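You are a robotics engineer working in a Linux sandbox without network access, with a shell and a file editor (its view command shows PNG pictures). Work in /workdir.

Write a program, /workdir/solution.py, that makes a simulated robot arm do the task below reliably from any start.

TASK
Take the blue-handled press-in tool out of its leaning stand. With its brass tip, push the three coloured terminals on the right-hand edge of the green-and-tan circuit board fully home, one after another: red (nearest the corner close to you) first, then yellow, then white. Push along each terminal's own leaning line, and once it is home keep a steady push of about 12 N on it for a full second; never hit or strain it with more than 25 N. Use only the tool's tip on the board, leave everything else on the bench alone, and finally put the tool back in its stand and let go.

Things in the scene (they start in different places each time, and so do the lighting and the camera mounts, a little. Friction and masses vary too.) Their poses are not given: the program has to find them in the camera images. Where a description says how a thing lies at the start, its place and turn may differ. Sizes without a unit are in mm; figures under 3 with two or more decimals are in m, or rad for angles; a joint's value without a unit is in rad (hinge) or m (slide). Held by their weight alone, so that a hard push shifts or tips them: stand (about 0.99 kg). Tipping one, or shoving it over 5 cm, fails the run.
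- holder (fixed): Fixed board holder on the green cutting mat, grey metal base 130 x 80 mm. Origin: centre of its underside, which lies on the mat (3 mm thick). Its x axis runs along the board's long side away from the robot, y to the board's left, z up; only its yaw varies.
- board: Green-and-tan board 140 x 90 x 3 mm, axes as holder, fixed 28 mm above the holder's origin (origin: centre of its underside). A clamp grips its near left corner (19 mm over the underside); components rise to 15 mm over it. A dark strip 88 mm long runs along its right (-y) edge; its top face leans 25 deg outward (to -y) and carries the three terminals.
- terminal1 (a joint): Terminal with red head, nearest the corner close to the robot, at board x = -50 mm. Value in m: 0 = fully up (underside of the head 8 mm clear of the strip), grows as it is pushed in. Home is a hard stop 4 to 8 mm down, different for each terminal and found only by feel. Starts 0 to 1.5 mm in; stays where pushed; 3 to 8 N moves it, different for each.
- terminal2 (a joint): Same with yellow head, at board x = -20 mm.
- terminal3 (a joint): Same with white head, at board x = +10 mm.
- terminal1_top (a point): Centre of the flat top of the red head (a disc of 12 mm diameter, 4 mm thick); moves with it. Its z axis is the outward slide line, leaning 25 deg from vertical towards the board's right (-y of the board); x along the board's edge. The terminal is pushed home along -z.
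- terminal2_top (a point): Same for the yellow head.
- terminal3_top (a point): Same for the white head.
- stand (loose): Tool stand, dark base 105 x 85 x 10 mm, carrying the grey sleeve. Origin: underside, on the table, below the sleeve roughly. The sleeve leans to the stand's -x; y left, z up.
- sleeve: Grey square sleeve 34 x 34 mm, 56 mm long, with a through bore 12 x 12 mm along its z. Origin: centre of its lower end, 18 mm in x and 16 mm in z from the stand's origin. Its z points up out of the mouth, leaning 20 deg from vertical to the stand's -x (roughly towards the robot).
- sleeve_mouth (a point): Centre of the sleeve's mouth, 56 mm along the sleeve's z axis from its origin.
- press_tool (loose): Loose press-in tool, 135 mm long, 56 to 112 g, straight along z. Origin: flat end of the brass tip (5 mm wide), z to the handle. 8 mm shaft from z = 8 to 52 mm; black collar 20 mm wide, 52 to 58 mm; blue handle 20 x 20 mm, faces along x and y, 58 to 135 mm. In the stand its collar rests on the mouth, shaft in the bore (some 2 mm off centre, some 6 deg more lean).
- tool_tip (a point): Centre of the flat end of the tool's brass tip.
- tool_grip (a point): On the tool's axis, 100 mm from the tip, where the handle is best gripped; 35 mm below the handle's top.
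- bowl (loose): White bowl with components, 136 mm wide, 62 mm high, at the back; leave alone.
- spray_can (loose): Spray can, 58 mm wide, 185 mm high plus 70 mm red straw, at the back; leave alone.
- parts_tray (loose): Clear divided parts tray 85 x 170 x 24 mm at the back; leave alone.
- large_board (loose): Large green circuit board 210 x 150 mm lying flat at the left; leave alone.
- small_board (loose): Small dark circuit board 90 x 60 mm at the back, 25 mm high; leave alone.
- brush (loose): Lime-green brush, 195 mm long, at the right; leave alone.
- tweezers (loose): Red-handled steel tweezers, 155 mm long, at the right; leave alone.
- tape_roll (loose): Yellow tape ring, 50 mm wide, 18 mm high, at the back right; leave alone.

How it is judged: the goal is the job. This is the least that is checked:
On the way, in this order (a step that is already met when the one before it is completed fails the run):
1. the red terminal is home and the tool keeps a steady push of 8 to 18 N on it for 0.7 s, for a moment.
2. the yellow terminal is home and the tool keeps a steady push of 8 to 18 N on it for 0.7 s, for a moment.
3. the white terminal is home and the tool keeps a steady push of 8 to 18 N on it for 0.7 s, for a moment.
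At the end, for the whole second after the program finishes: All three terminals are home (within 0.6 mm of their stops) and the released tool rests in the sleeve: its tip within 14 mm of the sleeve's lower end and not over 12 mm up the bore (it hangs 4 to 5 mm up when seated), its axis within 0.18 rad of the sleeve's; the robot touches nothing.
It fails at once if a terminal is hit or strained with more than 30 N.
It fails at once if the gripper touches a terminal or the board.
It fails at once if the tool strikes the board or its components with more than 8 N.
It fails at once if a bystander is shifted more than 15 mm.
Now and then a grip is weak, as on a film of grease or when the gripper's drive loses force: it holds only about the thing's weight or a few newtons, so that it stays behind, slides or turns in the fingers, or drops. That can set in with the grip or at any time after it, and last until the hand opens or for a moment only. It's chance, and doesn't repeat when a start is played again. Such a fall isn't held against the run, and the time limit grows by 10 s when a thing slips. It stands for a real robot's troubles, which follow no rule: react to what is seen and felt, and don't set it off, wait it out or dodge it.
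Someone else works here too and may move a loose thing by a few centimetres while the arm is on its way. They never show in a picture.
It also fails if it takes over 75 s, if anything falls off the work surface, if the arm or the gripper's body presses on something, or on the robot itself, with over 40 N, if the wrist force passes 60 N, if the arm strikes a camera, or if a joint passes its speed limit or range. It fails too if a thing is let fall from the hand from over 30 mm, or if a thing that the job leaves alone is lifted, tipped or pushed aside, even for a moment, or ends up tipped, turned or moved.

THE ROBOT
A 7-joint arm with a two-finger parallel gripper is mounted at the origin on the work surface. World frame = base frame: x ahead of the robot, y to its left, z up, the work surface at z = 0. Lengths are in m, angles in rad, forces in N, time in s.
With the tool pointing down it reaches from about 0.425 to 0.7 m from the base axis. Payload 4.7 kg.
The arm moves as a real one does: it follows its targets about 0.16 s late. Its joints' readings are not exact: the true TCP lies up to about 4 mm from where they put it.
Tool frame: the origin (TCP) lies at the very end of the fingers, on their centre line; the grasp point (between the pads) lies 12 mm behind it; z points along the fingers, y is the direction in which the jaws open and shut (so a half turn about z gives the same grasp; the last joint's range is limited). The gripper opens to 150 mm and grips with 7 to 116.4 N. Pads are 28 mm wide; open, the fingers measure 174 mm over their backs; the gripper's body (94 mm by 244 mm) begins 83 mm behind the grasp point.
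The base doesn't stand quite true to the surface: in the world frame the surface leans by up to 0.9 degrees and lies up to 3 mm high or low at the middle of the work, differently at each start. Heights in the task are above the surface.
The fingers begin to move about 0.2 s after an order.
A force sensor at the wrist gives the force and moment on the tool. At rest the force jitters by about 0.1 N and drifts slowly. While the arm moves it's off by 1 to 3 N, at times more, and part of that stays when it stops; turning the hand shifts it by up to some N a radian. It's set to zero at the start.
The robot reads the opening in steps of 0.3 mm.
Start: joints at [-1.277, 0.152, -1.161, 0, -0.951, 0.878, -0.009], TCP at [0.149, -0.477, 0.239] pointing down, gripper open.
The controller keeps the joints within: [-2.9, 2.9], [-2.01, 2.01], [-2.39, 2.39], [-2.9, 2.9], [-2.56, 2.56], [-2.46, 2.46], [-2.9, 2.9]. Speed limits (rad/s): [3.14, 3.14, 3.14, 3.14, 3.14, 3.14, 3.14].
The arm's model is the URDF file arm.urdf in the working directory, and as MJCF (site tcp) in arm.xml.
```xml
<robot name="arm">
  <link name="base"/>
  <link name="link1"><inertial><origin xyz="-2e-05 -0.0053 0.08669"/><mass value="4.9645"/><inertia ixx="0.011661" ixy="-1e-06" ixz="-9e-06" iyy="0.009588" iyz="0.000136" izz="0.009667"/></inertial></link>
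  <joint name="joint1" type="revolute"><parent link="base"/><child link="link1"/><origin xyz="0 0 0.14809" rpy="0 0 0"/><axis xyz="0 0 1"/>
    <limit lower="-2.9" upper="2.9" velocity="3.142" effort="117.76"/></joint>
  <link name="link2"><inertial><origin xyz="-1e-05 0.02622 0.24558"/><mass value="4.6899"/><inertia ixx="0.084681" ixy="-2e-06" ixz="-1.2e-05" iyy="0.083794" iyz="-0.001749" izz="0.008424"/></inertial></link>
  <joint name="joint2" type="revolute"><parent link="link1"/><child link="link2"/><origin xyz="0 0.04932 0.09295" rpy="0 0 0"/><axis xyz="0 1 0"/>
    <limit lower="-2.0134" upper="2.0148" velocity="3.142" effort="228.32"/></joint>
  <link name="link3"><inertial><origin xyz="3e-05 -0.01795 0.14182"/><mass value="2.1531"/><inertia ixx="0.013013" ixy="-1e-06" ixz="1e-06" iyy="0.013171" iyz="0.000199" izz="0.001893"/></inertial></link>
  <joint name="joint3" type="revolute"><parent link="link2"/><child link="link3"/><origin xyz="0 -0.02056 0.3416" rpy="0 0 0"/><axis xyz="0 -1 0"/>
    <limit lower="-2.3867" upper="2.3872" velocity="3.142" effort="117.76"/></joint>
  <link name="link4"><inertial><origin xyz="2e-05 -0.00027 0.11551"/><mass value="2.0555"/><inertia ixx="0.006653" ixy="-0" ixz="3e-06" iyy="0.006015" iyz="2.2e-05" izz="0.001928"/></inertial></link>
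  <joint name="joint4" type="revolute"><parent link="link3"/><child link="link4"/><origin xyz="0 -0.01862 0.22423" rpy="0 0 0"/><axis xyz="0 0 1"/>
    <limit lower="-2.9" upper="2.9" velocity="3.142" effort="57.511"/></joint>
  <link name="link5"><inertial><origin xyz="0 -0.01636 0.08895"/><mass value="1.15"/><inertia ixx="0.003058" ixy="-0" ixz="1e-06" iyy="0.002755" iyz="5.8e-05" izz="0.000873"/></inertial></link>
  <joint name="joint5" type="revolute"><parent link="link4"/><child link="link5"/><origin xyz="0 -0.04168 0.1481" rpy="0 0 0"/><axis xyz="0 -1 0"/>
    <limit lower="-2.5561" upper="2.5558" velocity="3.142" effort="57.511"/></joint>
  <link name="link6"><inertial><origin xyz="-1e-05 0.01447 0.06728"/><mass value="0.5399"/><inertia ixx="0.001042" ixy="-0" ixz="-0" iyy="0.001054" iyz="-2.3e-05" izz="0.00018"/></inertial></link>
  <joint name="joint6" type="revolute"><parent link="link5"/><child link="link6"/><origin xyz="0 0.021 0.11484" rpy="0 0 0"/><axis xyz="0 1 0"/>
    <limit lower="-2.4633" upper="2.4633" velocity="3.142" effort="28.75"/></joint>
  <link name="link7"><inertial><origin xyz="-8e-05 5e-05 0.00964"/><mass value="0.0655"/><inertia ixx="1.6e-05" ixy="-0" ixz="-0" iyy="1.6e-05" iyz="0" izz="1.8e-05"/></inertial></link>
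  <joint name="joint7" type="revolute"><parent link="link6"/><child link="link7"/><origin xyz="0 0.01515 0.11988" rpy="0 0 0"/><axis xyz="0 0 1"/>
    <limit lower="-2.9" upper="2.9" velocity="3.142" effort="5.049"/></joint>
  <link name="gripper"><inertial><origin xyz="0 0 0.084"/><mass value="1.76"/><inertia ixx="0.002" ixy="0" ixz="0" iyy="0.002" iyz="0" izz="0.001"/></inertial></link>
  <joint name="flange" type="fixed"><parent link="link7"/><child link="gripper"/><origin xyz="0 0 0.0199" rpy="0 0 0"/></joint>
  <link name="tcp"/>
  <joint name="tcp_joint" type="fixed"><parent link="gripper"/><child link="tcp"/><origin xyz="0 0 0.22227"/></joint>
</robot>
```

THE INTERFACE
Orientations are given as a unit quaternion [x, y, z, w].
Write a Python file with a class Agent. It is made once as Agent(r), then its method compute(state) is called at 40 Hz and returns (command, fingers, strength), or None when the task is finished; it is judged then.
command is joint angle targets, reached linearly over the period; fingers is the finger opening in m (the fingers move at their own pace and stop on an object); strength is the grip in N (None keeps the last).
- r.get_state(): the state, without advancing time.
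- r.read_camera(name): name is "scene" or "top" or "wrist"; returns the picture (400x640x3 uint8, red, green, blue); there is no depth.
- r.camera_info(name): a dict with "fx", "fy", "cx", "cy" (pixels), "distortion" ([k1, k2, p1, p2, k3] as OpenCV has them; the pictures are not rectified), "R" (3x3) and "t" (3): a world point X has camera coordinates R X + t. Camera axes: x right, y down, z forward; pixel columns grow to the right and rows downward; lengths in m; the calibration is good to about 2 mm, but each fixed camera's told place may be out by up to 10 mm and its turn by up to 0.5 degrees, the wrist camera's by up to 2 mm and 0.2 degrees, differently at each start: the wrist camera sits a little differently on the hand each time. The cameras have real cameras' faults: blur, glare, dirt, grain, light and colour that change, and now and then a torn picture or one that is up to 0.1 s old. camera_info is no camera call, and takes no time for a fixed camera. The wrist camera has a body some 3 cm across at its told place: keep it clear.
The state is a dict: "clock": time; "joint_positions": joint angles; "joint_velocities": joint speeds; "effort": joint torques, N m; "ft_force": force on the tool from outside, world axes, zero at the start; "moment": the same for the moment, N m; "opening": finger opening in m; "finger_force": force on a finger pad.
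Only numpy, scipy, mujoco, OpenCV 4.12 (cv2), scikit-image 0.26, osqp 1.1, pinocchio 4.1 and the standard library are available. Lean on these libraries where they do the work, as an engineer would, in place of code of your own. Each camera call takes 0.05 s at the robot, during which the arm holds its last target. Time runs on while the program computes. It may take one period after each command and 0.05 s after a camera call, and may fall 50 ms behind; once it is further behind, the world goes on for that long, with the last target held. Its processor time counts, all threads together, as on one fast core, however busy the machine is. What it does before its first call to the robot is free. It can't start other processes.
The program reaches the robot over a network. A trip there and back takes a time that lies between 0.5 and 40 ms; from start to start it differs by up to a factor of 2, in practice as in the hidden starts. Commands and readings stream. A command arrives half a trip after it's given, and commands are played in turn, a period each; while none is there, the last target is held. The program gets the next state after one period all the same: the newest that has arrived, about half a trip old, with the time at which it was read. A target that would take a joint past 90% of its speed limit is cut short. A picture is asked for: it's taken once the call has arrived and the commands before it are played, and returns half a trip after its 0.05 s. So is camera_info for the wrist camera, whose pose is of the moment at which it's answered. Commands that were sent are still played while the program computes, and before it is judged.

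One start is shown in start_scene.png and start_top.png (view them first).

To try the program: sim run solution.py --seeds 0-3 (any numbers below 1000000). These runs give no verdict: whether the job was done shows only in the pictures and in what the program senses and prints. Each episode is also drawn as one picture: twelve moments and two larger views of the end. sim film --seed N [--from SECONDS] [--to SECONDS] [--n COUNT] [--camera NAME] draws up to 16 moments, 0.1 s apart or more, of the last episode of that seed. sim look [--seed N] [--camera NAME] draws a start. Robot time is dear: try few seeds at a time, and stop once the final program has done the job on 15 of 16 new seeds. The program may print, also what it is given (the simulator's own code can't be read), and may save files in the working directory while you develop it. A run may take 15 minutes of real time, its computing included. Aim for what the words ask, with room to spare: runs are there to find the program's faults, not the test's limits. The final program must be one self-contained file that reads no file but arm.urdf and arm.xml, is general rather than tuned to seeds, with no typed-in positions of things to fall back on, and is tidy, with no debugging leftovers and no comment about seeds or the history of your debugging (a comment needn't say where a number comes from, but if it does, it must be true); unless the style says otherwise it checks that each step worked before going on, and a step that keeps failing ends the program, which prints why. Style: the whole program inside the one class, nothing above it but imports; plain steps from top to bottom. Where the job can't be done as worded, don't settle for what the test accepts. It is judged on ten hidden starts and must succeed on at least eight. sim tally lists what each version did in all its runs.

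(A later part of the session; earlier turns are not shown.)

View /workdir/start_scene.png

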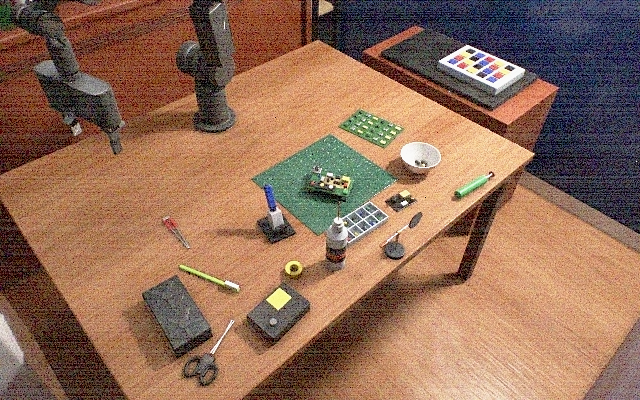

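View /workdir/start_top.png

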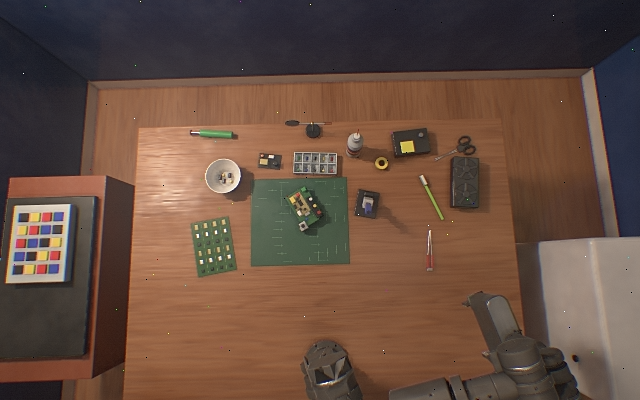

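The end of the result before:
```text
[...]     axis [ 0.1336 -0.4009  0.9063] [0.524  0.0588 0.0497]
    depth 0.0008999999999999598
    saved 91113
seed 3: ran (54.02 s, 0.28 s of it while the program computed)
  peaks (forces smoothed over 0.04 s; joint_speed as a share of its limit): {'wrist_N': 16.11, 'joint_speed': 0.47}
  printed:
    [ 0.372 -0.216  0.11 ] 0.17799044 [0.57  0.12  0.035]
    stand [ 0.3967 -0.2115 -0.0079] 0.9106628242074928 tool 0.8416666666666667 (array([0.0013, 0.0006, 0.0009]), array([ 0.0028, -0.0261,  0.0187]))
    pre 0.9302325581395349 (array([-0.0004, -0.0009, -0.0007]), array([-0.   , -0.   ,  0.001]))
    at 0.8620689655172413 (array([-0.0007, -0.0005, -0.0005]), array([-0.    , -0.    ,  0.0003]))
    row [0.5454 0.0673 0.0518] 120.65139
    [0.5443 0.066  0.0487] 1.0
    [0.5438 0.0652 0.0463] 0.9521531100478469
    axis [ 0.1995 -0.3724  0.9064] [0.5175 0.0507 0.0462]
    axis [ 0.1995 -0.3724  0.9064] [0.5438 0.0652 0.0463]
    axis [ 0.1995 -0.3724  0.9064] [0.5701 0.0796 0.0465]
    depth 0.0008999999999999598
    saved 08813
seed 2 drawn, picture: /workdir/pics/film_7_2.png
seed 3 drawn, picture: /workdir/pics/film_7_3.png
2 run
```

```bash
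cd /workdir; cat > dev/sheet.py <<'E'
import pickle,sys,cv2,numpy as np
log,pics=pickle.load(open(f'dev/run_{sys.argv[1]}.pkl','rb'))
crop=len(sys.argv)>2
ims=[]
for i,p in enumerate(pics):
    im=p['im'].copy()
    if crop: im=cv2.resize(im[10:170,235:395],None,fx=3,fy=3,interpolation=cv2.INTER_CUBIC)
    else: im=cv2.resize(im,(480,300),interpolation=cv2.INTER_AREA)
    cv2.putText(im,'%d %.1f %s'%(i,p['st']['clock'],p['tag']),(5,im.shape[0]-8),0,.6,(255,255,0),2); ims.append(im)
if crop and sys.argv[2]!='c': ims=[ims[int(i)] for i in sys.argv[2].split(',')]
while len(ims)%4: ims.append(0*ims[0])
cv2.imwrite('z.png',np.vstack([np.hstack(ims[i:i+4]) for i in range(0,len(ims),4)])[...,::-1])
E
python dev/sheet.py 91113 c
cat > dev/tr.py <<'E'
import pickle,sys,numpy as np,mujoco
np.set_printoptions(precision=2,suppress=True,linewidth=200)
m=mujoco.MjModel.from_xml_path('arm.xml'); d=mujoco.MjData(m)
c=np.sqrt(.5); Rs=np.array([[-c,0,c],[0,1,0],[-c,0,-c]])
def fk(q):
    d.qpos[:]=q; mujoco.mj_kinematics(m,d); R=d.site_xmat[0].reshape(3,3); return d.site_xpos[0]+R@[-.0707,0,.0587],R@Rs
log,pics=pickle.load(open(f'dev/run_{sys.argv[1]}.pkl','rb'))
step=int(sys.argv[2])
for tag in sys.argv[3:]:
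    if '-' in tag: a,b=map(float,tag.split('-')); L=[l for l in log if a<=l[0]['clock']<=b]
    else: L=[l for l in log if l[2]==tag]
    p0,R=fk(L[0][1]); f0=np.mean([l[0]['ft_force'] for l in L[:4]],0); print(tag)
    for st,q,t in L[::step]:
        print('%.2f'%st['clock'],'cmd',R.T@(fk(q)[0]-p0)*1e3,'at',R.T@(fk(st['joint_positions'])[0]-p0)*1e3,'F',R.T@(st['ft_force']-f0),'%.1f %.1f'%(st['opening']*1e3,st['finger_force']),t)
E
python dev/tr.py 91113 4 close out press0 press2;python dev/tr.py 91113 10 in release
```

View /workdir/z.png

View /workdir/pics/film_7_2.png

```text
close
6.35 cmd [0. 0. 0.] at [ 0.23 -1.07  0.29] F [-0.04  0.16  0.12] 59.9 0.0 close
6.61 cmd [0. 0. 0.] at [ 0.17 -1.07  0.16] F [-0.12 -0.06 -0.12] 59.9 0.0 close
6.71 cmd [0. 0. 0.] at [ 0.15 -1.06  0.11] F [-0.02 -0.07 -0.04] 59.9 0.0 close
6.81 cmd [0. 0. 0.] at [ 0.13 -1.07  0.09] F [ 0.07 -0.15  0.03] 46.5 0.0 close
6.91 cmd [0. 0. 0.] at [ 0.11 -1.07  0.09] F [-0.07  0.07  0.04] 25.5 0.0 close
7.01 cmd [0. 0. 0.] at [ 0.14 -1.07  0.11] F [-0.01  0.11  0.12] 19.8 79.9 close
7.11 cmd [0. 0. 0.] at [ 0.08 -1.06  0.08] F [-0.03  0.03  0.21] 19.8 79.9 close
7.21 cmd [0. 0. 0.] at [ 0.1  -0.75  0.08] F [-0.15 -0.36  0.49] 19.8 79.9 close
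7.31 cmd [0. 0. 0.] at [ 0.11 -0.6   0.08] F [-0.22 -0.41  0.61] 19.8 79.9 close
7.41 cmd [0. 0. 0.] at [ 0.15 -0.45  0.08] F [-0.44 -0.15  0.62] 19.8 79.9 close
out
7.51 cmd [0. 0. 0.] at [ 0.14 -0.43  0.08] F [ 0.06  0.11 -0.16] 19.8 79.9 out
7.77 cmd [-0.1  -0.    0.31] at [ 0.13 -0.46  0.07] F [ 0.03 -0.01 -0.05] 19.8 79.9 out
7.87 cmd [-0.42 -0.    1.34] at [ 0.13 -0.43 -0.07] F [-1.35 -0.16  3.22] 19.8 79.9 out
7.97 cmd [-0.88 -0.    2.89] at [ 0.19 -0.12 -0.1 ] F [-1.17 -0.26  0.32] 19.8 79.9 out
8.07 cmd [-1.3  -0.    4.32] at [-0.05  0.44  0.17] F [-1.07  0.55 -0.68] 19.8 79.9 out
8.17 cmd [-1.51 -0.    5.07] at [-0.21  1.13  1.05] F [-0.33 -0.15 -1.36] 19.8 79.9 out
8.27 cmd [-1.54  0.    5.16] at [-0.43  1.32  1.55] F [-0.57 -0.75 -1.7 ] 19.8 79.9 out
8.37 cmd [-1.49  0.    5.78] at [-0.68  1.36  2.62] F [-0.05 -0.18 -1.44] 19.8 79.9 out
8.47 cmd [-1.26  0.    8.31] at [-0.91  1.37  4.16] F [ 0.48  0.22 -1.7 ] 19.8 79.9 out
8.57 cmd [-0.8   0.   13.36] at [-0.97  0.95  5.61] F [ 0.18  0.07 -1.25] 19.8 79.9 out
8.67 cmd [-0.13  0.   20.8 ] at [-2.25  0.72  6.55] F [-0.22  0.36 -2.45] 19.8 79.9 out
8.77 cmd [ 0.7   0.   30.02] at [-1.48  0.6  11.85] F [-0.47  0.16 -2.43] 19.8 79.9 out
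8.87 cmd [ 1.61  0.   40.05] at [ 0.36  0.55 21.47] F [-0.04  0.3  -1.11] 19.8 79.9 out
8.97 cmd [ 2.49 -0.   49.81] at [ 2.08  0.63 31.87] F [-0.35  0.16 -1.51] 19.8 79.9 out
9.07 cmd [ 3.25 -0.   58.24] at [ 3.21  0.74 42.39] F [-0.06  0.01 -1.28] 19.8 79.9 out
9.17 cmd [ 3.82 -0.   64.53] at [ 4.06  0.87 51.78] F [ 0.16 -0.34 -1.44] 19.8 79.9 out
9.27 cmd [ 4.15 -0.   68.3 ] at [ 4.26  1.02 59.5 ] F [-0.03  0.27 -1.26] 19.8 79.9 out
9.37 cmd [ 4.29 -0.   69.75] at [ 4.27  1.12 64.92] F [-0.18  0.61 -0.72] 19.8 79.9 out
9.47 cmd [ 4.3  -0.   69.89] at [ 4.11  1.09 67.96] F [ 0.01  0.52 -0.97] 19.8 79.9 out
9.57 cmd [ 4.3  -0.   69.89] at [ 3.96  0.59 69.13] F [-0.03  0.15 -1.09] 19.8 79.9 out
9.67 cmd [ 4.3  -0.   69.89] at [ 3.83  0.33 69.44] F [-0.12  0.41 -1.08] 19.8 79.9 out
9.77 cmd [ 4.3  -0.   69.89] at [ 3.76  0.15 69.56] F [-0.02  0.39 -1.21] 19.8 79.9 out
press0
16.10 cmd [0. 0. 0.] at [-0.29 -0.04  0.27] F [0.01 0.02 0.02] 19.8 79.9 press0
16.20 cmd [ 0.   -0.   -0.48] at [-0.3  -0.04  0.29] F [-0.    0.06  0.06] 19.8 79.9 press0
16.30 cmd [ 0.   -0.   -0.95] at [-0.3  -0.15  0.25] F [-0.12 -0.09  0.12] 19.8 79.9 press0
16.40 cmd [ 0.   -0.   -1.43] at [-0.34 -0.26  0.19] F [-0.24 -0.17 -0.09] 19.8 79.9 press0
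16.50 cmd [ 0.   -0.   -1.91] at [-0.36 -0.36  0.11] F [-0.35 -0.25 -0.01] 19.8 79.9 press0
16.60 cmd [ 0.   -0.   -2.39] at [-0.4  -0.51  0.05] F [-0.18 -0.02  0.02] 19.8 79.9 press0
16.70 cmd [ 0.   -0.   -2.87] at [-0.42 -0.63 -0.02] F [-0.09 -0.1  -0.01] 19.8 79.9 press0
16.80 cmd [ 0.   -0.   -3.35] at [-0.44 -0.77 -0.11] F [-0.55  0.04  0.12] 19.8 79.9 press0
16.90 cmd [ 0.   -0.   -3.82] at [-0.02 -1.4  -0.41] F [-0.3   0.21  0.55] 19.8 79.9 press0
17.00 cmd [ 0.   -0.   -4.29] at [ 0.3  -2.15 -0.99] F [-0.68 -0.55  0.2 ] 19.8 79.9 press0
17.10 cmd [ 0.   -0.   -4.78] at [ 0.13 -1.03 -2.55] F [-0.11 -0.19 -0.41] 19.8 79.9 press0
17.20 cmd [ 0.   -0.   -5.27] at [ 0.08 -0.53 -3.62] F [-0.36  0.07 -0.25] 19.8 79.9 press0
17.30 cmd [ 0.   -0.   -5.75] at [ 0.04 -0.12 -4.49] F [-0.31 -0.03 -0.09] 19.8 79.9 press0
17.40 cmd [ 0.   -0.   -6.24] at [ 0.05 -0.23 -5.15] F [-0.26 -0.1  -0.22] 19.8 79.9 press0
17.50 cmd [ 0.   -0.   -6.73] at [ 0.05 -0.2  -5.74] F [-0.67 -0.23 -0.25] 19.8 79.9 press0
17.60 cmd [ 0.   -0.   -7.21] at [ 0.03 -0.08 -6.31] F [-0.5  -0.24  0.13] 19.8 79.9 press0
17.70 cmd [ 0.   -0.   -7.69] at [ 0.02 -0.07 -6.8 ] F [-0.62 -0.12 -0.18] 19.8 79.9 press0
17.80 cmd [ 0.   -0.   -8.18] at [ 0.05 -0.04 -7.34] F [-0.44  0.02  0.11] 19.8 79.9 press0
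17.90 cmd [ 0.   -0.   -8.66] at [ 0.04 -0.02 -7.83] F [-0.29  0.14 -0.03] 19.8 79.9 press0
18.00 cmd [ 0.   -0.   -9.13] at [ 0.05 -0.02 -8.32] F [-0.4  -0.09  0.05] 19.8 79.9 press0
18.10 cmd [ 0.   -0.   -9.61] at [ 0.05  0.01 -8.83] F [-0.23 -0.14 -0.04] 19.8 79.9 press0
18.20 cmd [  0.    -0.   -10.08] at [ 0.1  -0.   -9.33] F [-0.25 -0.13  0.26] 19.8 79.9 press0
18.30 cmd [  0.    -0.   -10.55] at [ 0.1  -0.01 -9.8 ] F [-0.   -0.2   0.21] 19.8 79.9 press0
18.40 cmd [  0.    -0.   -11.02] at [  0.12  -0.   -10.28] F [-0.15 -0.19  0.03] 19.8 79.9 press0
18.50 cmd [  0.   -0.  -11.5] at [  0.14  -0.01 -10.77] F [ 0.07 -0.17 -0.19] 19.8 79.9 press0
18.60 cmd [  0.    -0.   -11.99] at [  0.16  -0.   -11.27] F [-0.27 -0.13 -0.26] 19.8 79.9 press0
18.70 cmd [  0.    -0.   -12.47] at [  0.18   0.   -11.77] F [-0.43 -0.05  0.24] 19.8 79.9 press0
18.80 cmd [  0.    -0.   -12.94] at [  0.15  -0.01 -12.2 ] F [-0.31 -0.1   1.24] 19.8 79.9 press0
18.90 cmd [  0.    -0.   -13.34] at [  0.16  -0.06 -12.23] F [-0.02  0.04  2.66] 19.8 79.9 press0
19.00 cmd [  0.    -0.   -13.69] at [ -0.1   -0.1  -12.27] F [0.53 0.13 3.62] 19.8 79.9 press0
19.10 cmd [  0.    -0.   -14.01] at [ -0.13  -0.1  -12.5 ] F [0.66 0.2  3.84] 19.8 79.9 press0
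19.20 cmd [  0.    -0.   -14.34] at [ -0.12  -0.11 -12.87] F [0.69 0.26 3.88] 19.8 79.9 press0
19.30 cmd [  0.    -0.   -14.66] at [ -0.12  -0.09 -13.19] F [ 0.64 -0.    3.93] 19.8 79.9 press0
19.40 cmd [  0.    -0.   -14.98] at [ -0.12  -0.1  -13.52] F [0.53 0.03 3.95] 19.8 79.9 press0
19.50 cmd [  0.    -0.   -15.31] at [ -0.13  -0.09 -13.85] F [ 0.46 -0.08  3.79] 19.8 79.9 press0
19.60 cmd [  0.    -0.   -15.64] at [ -0.1   -0.09 -14.17] F [0.62 0.23 3.87] 19.8 79.9 press0
19.70 cmd [  0.    -0.   -15.97] at [ -0.11  -0.09 -14.49] F [0.49 0.24 3.84] 19.8 79.9 press0
19.80 cmd [  0.    -0.   -16.28] at [ -0.11  -0.07 -14.84] F [0.61 0.18 4.01] 19.8 79.9 press0
19.90 cmd [  0.    -0.   -16.61] at [ -0.09  -0.07 -15.15] F [0.6  0.24 3.73] 19.8 79.9 press0
20.00 cmd [  0.    -0.   -16.94] at [ -0.13  -0.07 -15.48] F [0.43 0.07 3.74] 19.8 79.9 press0
20.10 cmd [  0.    -0.   -17.26] at [ -0.11  -0.09 -15.81] F [0.44 0.19 3.66] 19.8 79.9 press0
20.20 cmd [  0.    -0.   -17.59] at [ -0.09  -0.09 -16.13] F [0.59 0.19 3.72] 19.8 79.9 press0
20.30 cmd [  0.    -0.   -17.93] at [ -0.09  -0.09 -16.46] F [0.46 0.32 3.81] 19.8 79.9 press0
20.40 cmd [  0.    -0.   -18.25] at [ -0.11  -0.09 -16.78] F [0.52 0.08 3.8 ] 19.8 79.9 press0
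20.50 cmd [  0.    -0.   -18.58] at [ -0.08  -0.08 -17.13] F [0.53 0.13 3.76] 19.8 79.9 press0
20.60 cmd [  0.    -0.   -18.91] at [ -0.09  -0.06 -17.46] F [0.5  0.11 3.79] 19.8 79.9 press0
20.70 cmd [  0.    -0.   -19.23] at [ -0.14  -0.1  -17.64] F [0.58 0.04 4.29] 19.8 79.9 press0
20.80 cmd [  0.    -0.   -19.52] at [ -0.4   -0.11 -17.67] F [0.67 0.17 5.01] 19.8 79.9 press0
20.90 cmd [  0.   -0.  -19.8] at [ -0.93  -0.19 -17.64] F [0.5  0.3  5.05] 19.8 79.9 press0
21.00 cmd [  0.    -0.   -20.09] at [ -1.61  -0.13 -17.68] F [ 0.75 -0.32  4.55] 19.8 79.9 press0
21.10 cmd [  0.   -0.  -20.4] at [ -2.3   -0.06 -17.65] F [ 0.84 -0.54  4.22] 19.8 79.9 press0
21.20 cmd [  0.   -0.  -20.7] at [ -2.95   0.08 -17.66] F [0.74 0.1  4.39] 19.8 79.9 press0
21.30 cmd [  0.  -0. -21.] at [ -3.52   0.16 -17.68] F [ 0.92 -0.15  4.26] 19.8 79.9 press0
21.40 cmd [  0.   -0.  -21.3] at [ -4.11   0.23 -17.67] F [ 0.53 -0.23  4.44] 19.8 79.9 press0
21.50 cmd [  0.    -0.   -21.59] at [ -4.63   0.3  -17.71] F [ 0.23 -0.28  5.51] 19.8 79.9 press0
21.60 cmd [  0.    -0.   -21.83] at [ -4.66   0.31 -17.77] F [0.75 0.2  6.61] 19.8 79.9 press0
21.70 cmd [  0.    -0.   -22.05] at [ -4.87   0.31 -17.76] F [ 1.04 -0.07  6.53] 19.8 79.9 press0
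21.80 cmd [  0.    -0.   -22.26] at [ -4.94   0.28 -17.77] F [0.97 0.04 7.02] 19.8 79.9 press0
21.90 cmd [  0.    -0.   -22.43] at [ -4.96   0.3  -17.81] F [0.99 0.16 7.8 ] 19.8 79.9 press0
22.00 cmd [  0.    -0.   -22.59] at [ -4.98   0.27 -17.8 ] F [1.11 0.03 8.37] 19.8 79.9 press0
22.10 cmd [  0.    -0.   -22.72] at [ -5.02   0.27 -17.83] F [1.19 0.12 8.68] 19.8 79.9 press0
22.20 cmd [  0.    -0.   -22.84] at [ -5.     0.29 -17.86] F [1.42 0.19 9.07] 19.8 79.9 press0
22.30 cmd [  0.    -0.   -22.95] at [ -5.04   0.28 -17.87] F [ 1.52 -0.08  9.44] 19.8 79.9 press0
22.40 cmd [  0.    -0.   -23.04] at [ -5.06   0.27 -17.86] F [1.47 0.15 9.67] 19.8 79.9 press0
22.50 cmd [  0.    -0.   -23.13] at [ -5.06   0.3  -17.89] F [1.53 0.25 9.94] 19.8 79.9 press0
22.60 cmd [  0.   -0.  -23.2] at [ -5.07   0.31 -17.89] F [ 1.59  0.17 10.11] 19.8 79.9 press0
22.70 cmd [  0.    -0.   -23.27] at [ -5.08   0.29 -17.91] F [ 1.68  0.14 10.49] 19.8 79.9 press0
22.80 cmd [  0.    -0.   -23.33] at [ -5.1    0.29 -17.91] F [ 1.63  0.23 10.63] 19.8 79.9 press0
22.90 cmd [  0.    -0.   -23.38] at [ -5.09   0.28 -17.89] F [ 1.83  0.19 10.73] 19.8 79.9 press0
23.00 cmd [  0.    -0.   -23.43] at [ -5.12   0.29 -17.9 ] F [ 1.87  0.23 10.97] 19.8 79.9 press0
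23.10 cmd [  0.    -0.   -23.47] at [ -5.12   0.28 -17.92] F [ 1.95  0.03 10.95] 19.8 79.9 press0
23.20 cmd [  0.   -0.  -23.5] at [ -5.11   0.29 -17.93] F [ 2.06  0.06 11.15] 19.8 79.9 press0
23.30 cmd [  0.    -0.   -23.53] at [ -5.14   0.31 -17.93] F [ 1.95  0.06 11.28] 19.8 79.9 press0
23.40 cmd [  0.    -0.   -23.56] at [ -5.13   0.29 -17.93] F [ 2.09  0.06 11.25] 19.8 79.9 press0
23.50 cmd [  0.    -0.   -23.58] at [ -5.15   0.27 -17.92] F [ 2.15  0.31 11.52] 19.8 79.9 press0
23.60 cmd [  0.   -0.  -23.6] at [ -5.13   0.29 -17.93] F [ 2.08  0.37 11.45] 19.8 79.9 press0
23.70 cmd [  0.    -0.   -23.62] at [ -5.13   0.28 -17.93] F [ 2.11  0.23 11.68] 19.8 79.9 press0
23.80 cmd [  0.    -0.   -23.63] at [ -5.14   0.29 -17.95] F [ 2.09  0.05 11.63] 19.8 79.9 press0
23.90 cmd [  0.    -0.   -23.65] at [ -5.14   0.29 -17.93] F [ 2.14  0.29 11.66] 19.8 79.9 press0
24.00 cmd [  0.    -0.   -23.66] at [ -5.14   0.31 -17.94] F [ 2.13  0.19 11.69] 19.8 79.9 press0
24.10 cmd [  0.    -0.   -23.67] at [ -5.14   0.28 -17.94] F [ 1.99  0.18 11.68] 19.8 79.9 press0
24.20 cmd [  0.    -0.   -23.68] at [ -5.14   0.27 -17.93] F [ 2.18  0.3  11.87] 19.8 79.9 press0
press2
35.00 cmd [0. 0. 0.] at [ 0.63 -0.03 -0.28] F [0.24 0.19 0.19] 19.8 79.9 press2
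35.10 cmd [ 0.  -0.  -0.5] at [ 0.26  0.06 -0.1 ] F [-0.01 -0.19  0.05] 19.8 79.9 press2
35.20 cmd [ 0. -0. -1.] at [ 0.14  0.12 -0.14] F [ 0.1  -0.13 -0.04] 19.8 79.9 press2
35.30 cmd [ 0.  -0.  -1.5] at [ 0.18 -0.28 -0.14] F [ 0.2  -0.36 -0.11] 19.8 79.9 press2
35.40 cmd [ 0. -0. -2.] at [ 0.12 -0.27 -0.27] F [ 0.05 -0.25 -0.03] 19.8 79.9 press2
35.50 cmd [ 0.  -0.  -2.5] at [ 0.1  -0.44 -0.31] F [ 0.05 -0.39 -0.13] 19.8 79.9 press2
35.60 cmd [ 0. -0. -3.] at [ 0.05 -0.51 -0.44] F [-0.22 -0.26  0.09] 19.8 79.9 press2
35.70 cmd [ 0.  -0.  -3.5] at [ 0.03 -0.73 -0.51] F [-0.1   0.03 -0.05] 19.8 79.9 press2
35.80 cmd [ 0. -0. -4.] at [-0.03 -1.57 -0.61] F [ 0.16 -0.54  0.05] 19.8 79.9 press2
35.90 cmd [ 0.  -0.  -4.5] at [ 0.01 -1.97 -1.03] F [ 0.1  -0.58  0.37] 19.8 79.9 press2
36.00 cmd [ 0. -0. -5.] at [ 0.02 -1.18 -2.6 ] F [ 0.2  -0.4   0.18] 19.8 79.9 press2
36.10 cmd [ 0.  -0.  -5.5] at [ 0.1  -0.62 -3.84] F [ 0.27 -0.34 -0.28] 19.8 79.9 press2
36.20 cmd [ 0. -0. -6.] at [ 0.17 -0.19 -4.83] F [ 0.18 -0.28 -0.07] 19.8 79.9 press2
36.30 cmd [ 0.  -0.  -6.5] at [ 0.23 -0.09 -5.57] F [ 0.1  -0.04 -0.19] 19.8 79.9 press2
36.40 cmd [ 0. -0. -7.] at [ 0.31 -0.26 -6.16] F [ 0.09  0.01 -0.14] 19.8 79.9 press2
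36.50 cmd [ 0.  -0.  -7.5] at [ 0.31 -0.12 -6.78] F [ 0.07 -0.1  -0.03] 19.8 79.9 press2
36.60 cmd [ 0. -0. -8.] at [ 0.35 -0.12 -7.3 ] F [-0.19 -0.26  0.06] 19.8 79.9 press2
36.70 cmd [ 0.  -0.  -8.5] at [ 0.32 -0.04 -7.83] F [ 0.1  -0.27  0.38] 19.8 79.9 press2
36.80 cmd [ 0. -0. -9.] at [ 0.34 -0.03 -8.36] F [-0.   -0.42 -0.01] 19.8 79.9 press2
36.90 cmd [ 0.  -0.  -9.5] at [ 0.34 -0.02 -8.88] F [-0.02 -0.26 -0.06] 19.8 79.9 press2
37.00 cmd [  0.  -0. -10.] at [ 0.35 -0.03 -9.38] F [ 0.18 -0.51 -0.01] 19.8 79.9 press2
37.10 cmd [  0.   -0.  -10.5] at [ 0.36 -0.02 -9.91] F [-0.01 -0.43  0.27] 19.8 79.9 press2
37.20 cmd [  0.  -0. -11.] at [  0.39  -0.01 -10.4 ] F [-0.04 -0.3  -0.01] 19.8 79.9 press2
37.30 cmd [  0.   -0.  -11.5] at [  0.39  -0.02 -10.92] F [ 0.07 -0.41  0.14] 19.8 79.9 press2
37.40 cmd [  0.  -0. -12.] at [  0.41  -0.03 -11.44] F [ 0.48 -0.43 -0.05] 19.8 79.9 press2
37.50 cmd [  0.   -0.  -12.5] at [  0.43  -0.01 -11.94] F [ 0.04 -0.43  0.07] 19.8 79.9 press2
37.60 cmd [  0.  -0. -13.] at [  0.44  -0.04 -12.27] F [ 0.15 -0.26  1.43] 19.8 79.9 press2
37.70 cmd [  0.   -0.  -13.5] at [  0.2   -0.15 -12.3 ] F [ 0.46 -0.09  2.6 ] 19.8 79.9 press2
37.80 cmd [  0.  -0. -14.] at [  0.01  -0.19 -12.35] F [ 0.93 -0.23  4.27] 19.8 79.9 press2
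37.90 cmd [  0.   -0.  -14.5] at [ -0.1   -0.17 -12.4 ] F [ 1.32 -0.24  5.7 ] 19.8 79.9 press2
38.00 cmd [  0.  -0. -15.] at [ -0.43  -0.23 -12.51] F [ 1.44 -0.14  5.84] 19.8 79.9 press2
38.10 cmd [  0.   -0.  -15.5] at [ -1.23  -0.24 -12.59] F [ 0.95 -0.28  5.29] 19.8 79.9 press2
38.20 cmd [  0.  -0. -16.] at [ -2.36  -0.12 -12.59] F [ 1.18 -0.41  4.67] 19.8 79.9 press2
38.30 cmd [  0.   -0.  -16.5] at [ -3.7   0.1 -12.6] F [0.98 0.07 4.4 ] 19.8 79.9 press2
38.40 cmd [  0.  -0. -17.] at [ -5.04   0.33 -12.58] F [ 0.82 -0.43  4.31] 19.8 79.9 press2
38.50 cmd [  0.   -0.  -17.5] at [ -5.32   0.39 -12.82] F [ 0.43 -0.07  5.5 ] 19.8 79.9 press2
38.60 cmd [  0.  -0. -18.] at [ -5.37   0.37 -13.27] F [ 0.76 -0.32  5.43] 19.8 79.9 press2
38.70 cmd [  0.   -0.  -18.5] at [ -5.38   0.39 -13.81] F [ 0.63 -0.08  5.44] 19.8 79.9 press2
38.80 cmd [  0.  -0. -19.] at [ -5.35   0.39 -14.32] F [ 0.69 -0.33  5.11] 19.8 79.9 press2
38.90 cmd [  0.   -0.  -19.5] at [ -5.34   0.4  -14.82] F [ 0.65 -0.09  5.45] 19.8 79.9 press2
39.00 cmd [  0.  -0. -20.] at [ -5.45   0.38 -15.22] F [ 1.17 -0.15  5.4 ] 19.8 79.9 press2
39.10 cmd [  0.   -0.  -20.5] at [ -5.45   0.39 -15.64] F [ 0.84 -0.24  5.29] 19.8 79.9 press2
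39.20 cmd [  0.  -0. -21.] at [ -5.44   0.4  -16.16] F [ 0.97 -0.08  5.44] 19.8 79.9 press2
39.30 cmd [  0.   -0.  -21.5] at [ -5.43   0.42 -16.67] F [0.65 0.06 5.29] 19.8 79.9 press2
39.40 cmd [  0.  -0. -22.] at [ -5.44   0.41 -17.17] F [0.81 0.07 5.59] 19.8 79.9 press2
39.50 cmd [  0.   -0.  -22.5] at [ -5.43   0.4  -17.69] F [0.61 0.06 5.45] 19.8 79.9 press2
39.60 cmd [  0.  -0. -23.] at [ -5.42   0.39 -18.15] F [0.81 0.16 5.55] 19.8 79.9 press2
39.70 cmd [  0.   -0.  -23.5] at [ -5.41   0.41 -18.67] F [ 0.79 -0.01  5.5 ] 19.8 79.9 press2
39.80 cmd [  0.    -0.   -23.99] at [ -5.48   0.43 -19.08] F [1.   0.12 6.33] 19.8 79.9 press2
39.90 cmd [  0.    -0.   -24.41] at [ -5.52   0.42 -19.11] F [1.53 0.14 7.3 ] 19.8 79.9 press2
40.00 cmd [  0.    -0.   -24.73] at [ -5.56   0.4  -19.15] F [1.6  0.08 8.41] 19.8 79.9 press2
40.10 cmd [  0.    -0.   -24.97] at [ -5.6    0.43 -19.19] F [2.06 0.18 9.34] 19.8 79.9 press2
40.20 cmd [  0.    -0.   -25.16] at [ -5.64   0.42 -19.2 ] F [1.98 0.24 9.99] 19.8 79.9 press2
40.30 cmd [  0.    -0.   -25.31] at [ -5.64   0.41 -19.24] F [ 2.2   0.01 10.32] 19.8 79.9 press2
40.40 cmd [  0.    -0.   -25.41] at [ -5.66   0.41 -19.25] F [ 2.15 -0.22 10.91] 19.8 79.9 press2
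40.50 cmd [  0.    -0.   -25.49] at [ -5.7    0.45 -19.26] F [ 2.38  0.03 11.09] 19.8 79.9 press2
40.60 cmd [  0.    -0.   -25.56] at [ -5.69   0.43 -19.29] F [ 2.48  0.02 11.26] 19.8 79.9 press2
40.70 cmd [  0.    -0.   -25.61] at [ -5.72   0.46 -19.29] F [ 2.6   0.12 11.55] 19.8 79.9 press2
40.80 cmd [  0.    -0.   -25.65] at [ -5.71   0.42 -19.29] F [ 2.63 -0.04 11.55] 19.8 79.9 press2
40.90 cmd [  0.    -0.   -25.69] at [ -5.72   0.42 -19.29] F [ 2.57 -0.02 11.73] 19.8 79.9 press2
41.00 cmd [  0.    -0.   -25.71] at [ -5.74   0.45 -19.31] F [ 2.65  0.01 11.94] 19.8 79.9 press2
41.10 cmd [  0.    -0.   -25.73] at [ -5.72   0.43 -19.29] F [ 2.62  0.3  11.81] 19.8 79.9 press2
41.20 cmd [  0.    -0.   -25.75] at [ -5.73   0.43 -19.29] F [ 2.64  0.07 11.89] 19.8 79.9 press2
41.30 cmd [  0.    -0.   -25.75] at [ -5.74   0.42 -19.3 ] F [ 2.64  0.03 12.03] 19.8 79.9 press2
41.40 cmd [  0.    -0.   -25.76] at [ -5.74   0.41 -19.29] F [ 2.77 -0.01 12.12] 19.8 79.9 press2
41.50 cmd [  0.    -0.   -25.77] at [ -5.72   0.42 -19.3 ] F [ 2.72 -0.02 11.98] 19.8 79.9 press2
41.60 cmd [  0.    -0.   -25.77] at [ -5.75   0.44 -19.31] F [ 2.83 -0.   12.06] 19.8 79.9 press2
41.70 cmd [  0.    -0.   -25.77] at [ -5.74   0.44 -19.3 ] F [ 2.77  0.06 12.03] 19.8 79.9 press2
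41.80 cmd [  0.    -0.   -25.78] at [ -5.74   0.43 -19.3 ] F [ 2.69  0.03 11.96] 19.8 79.9 press2
in
46.57 cmd [0. 0. 0.] at [0.22 0.08 0.37] F [ 0.1  -0.03 -0.07] 19.8 79.9 in
46.97 cmd [ 0.  0. -3.] at [-0.1   0.08 -0.88] F [ 0.07 -0.4  -0.01] 19.8 79.9 in
47.22 cmd [ 0.  0. -6.] at [-0.99  0.02 -3.73] F [-0.34 -0.15 -0.12] 19.8 79.9 in
47.47 cmd [ 0.  0. -9.] at [-0.83 -0.1  -6.65] F [ 0.18 -0.19  0.16] 19.8 79.9 in
47.72 cmd [  0.   0. -12.] at [-0.25 -0.24 -9.81] F [ 0.09 -0.15  0.44] 19.8 79.9 in
47.97 cmd [  0.   0. -15.] at [ -0.09  -0.35 -12.88] F [0.18 0.08 0.04] 19.8 79.9 in
48.22 cmd [  0.   0. -18.] at [ -0.03  -0.47 -15.88] F [-0.1  -0.08  0.02] 19.8 79.9 in
48.47 cmd [  0.   0. -21.] at [ -0.05  -0.57 -18.88] F [0.08 0.01 0.14] 19.8 79.9 in
48.72 cmd [  0.   0. -24.] at [ -0.01  -0.17 -21.9 ] F [0.21 0.44 0.05] 19.8 79.9 in
48.97 cmd [  0.   0. -27.] at [ -0.04  -0.34 -24.9 ] F [-0.18  0.2   0.22] 19.8 79.9 in
49.22 cmd [  0.   0. -30.] at [ -0.02  -0.44 -27.88] F [-0.19 -0.04  0.4 ] 19.8 79.9 in
49.47 cmd [  0.   0. -33.] at [ -0.02   0.03 -30.91] F [-0.04 -0.23 -0.43] 19.8 79.9 in
49.72 cmd [  0.   0. -36.] at [ -0.01   0.04 -33.92] F [ 0.22  0.21 -0.  ] 19.8 79.9 in
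49.97 cmd [  0.   0. -39.] at [ -0.03  -0.03 -36.91] F [ 0.3  -0.27  0.25] 19.8 79.9 in
50.22 cmd [  0.   0. -42.] at [ -0.12  -0.09 -39.94] F [ 0.31 -0.18  0.1 ] 19.8 79.9 in
50.47 cmd [  0.   0. -45.] at [ -0.24  -0.13 -42.97] F [0.11 0.12 0.14] 19.8 79.9 in
50.72 cmd [  0.   0. -48.] at [ -0.39  -0.19 -46.01] F [ 0.25 -0.12 -0.17] 19.8 79.9 in
50.97 cmd [  0.   0. -51.] at [ -0.54   0.17 -49.08] F [-0.11 -0.28  0.17] 19.8 79.9 in
51.22 cmd [  0.   0. -54.] at [ -0.77   0.15 -52.16] F [-0.32  0.15 -0.06] 19.8 79.9 in
51.47 cmd [  0.   0. -57.] at [ -1.02   0.03 -55.23] F [0.27 0.01 0.34] 19.8 79.9 in
51.72 cmd [ -0.   0. -60.] at [ -1.32   0.31 -58.34] F [-0.06 -0.33  0.24] 19.8 79.9 in
51.97 cmd [ -0.   0. -63.] at [ -1.64   0.3  -61.44] F [0.   0.12 0.62] 19.8 79.9 in
52.22 cmd [ -0.   0. -66.] at [ -0.37   0.13 -64.02] F [0.02 0.2  0.25] 19.8 79.9 in
52.47 cmd [ -0.   0. -69.] at [ -0.08   0.03 -66.93] F [-0.16 -0.18  0.18] 19.8 79.9 in
52.72 cmd [ -0.   0. -72.] at [ -0.03  -0.05 -69.91] F [-0.31 -0.42  0.2 ] 19.8 79.9 in
release
52.89 cmd [0. 0. 0.] at [-0.34 -0.09  3.1 ] F [-0.19  0.04 -1.25] 19.8 79.9 release
53.14 cmd [0. 0. 0.] at [ 1.37 -0.26  1.18] F [ 1.48 -0.54 -6.61] 24.3 0.0 release
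53.39 cmd [0. 0. 0.] at [ 1.1  -0.27  0.12] F [-0.29  0.24 -7.55] 59.3 0.0 release
53.64 cmd [-0.    0.    0.77] at [ 1.24 -0.23  0.25] F [-0.62  0.55 -7.04] 59.9 0.0 release
53.89 cmd [-0.   0.  32.1] at [ 1.41 -0.24  2.03] F [ -0.59   0.18 -11.28] 59.9 0.0 release
54.14 cmd [-0.   -0.   70.93] at [ 2.48  1.09 45.83] F [-0.59  0.37 -5.95] 59.9 0.0 release
54.39 cmd [ 0.  -0.  74.1] at [ 1.36  2.06 71.92] F [-0.54 -0.   -6.5 ] 59.9 0.0 release
54.64 cmd [ 0.  -0.  74.1] at [-0.19  1.55 73.42] F [-0.43  0.27 -7.22] 59.9 0.0 release
```

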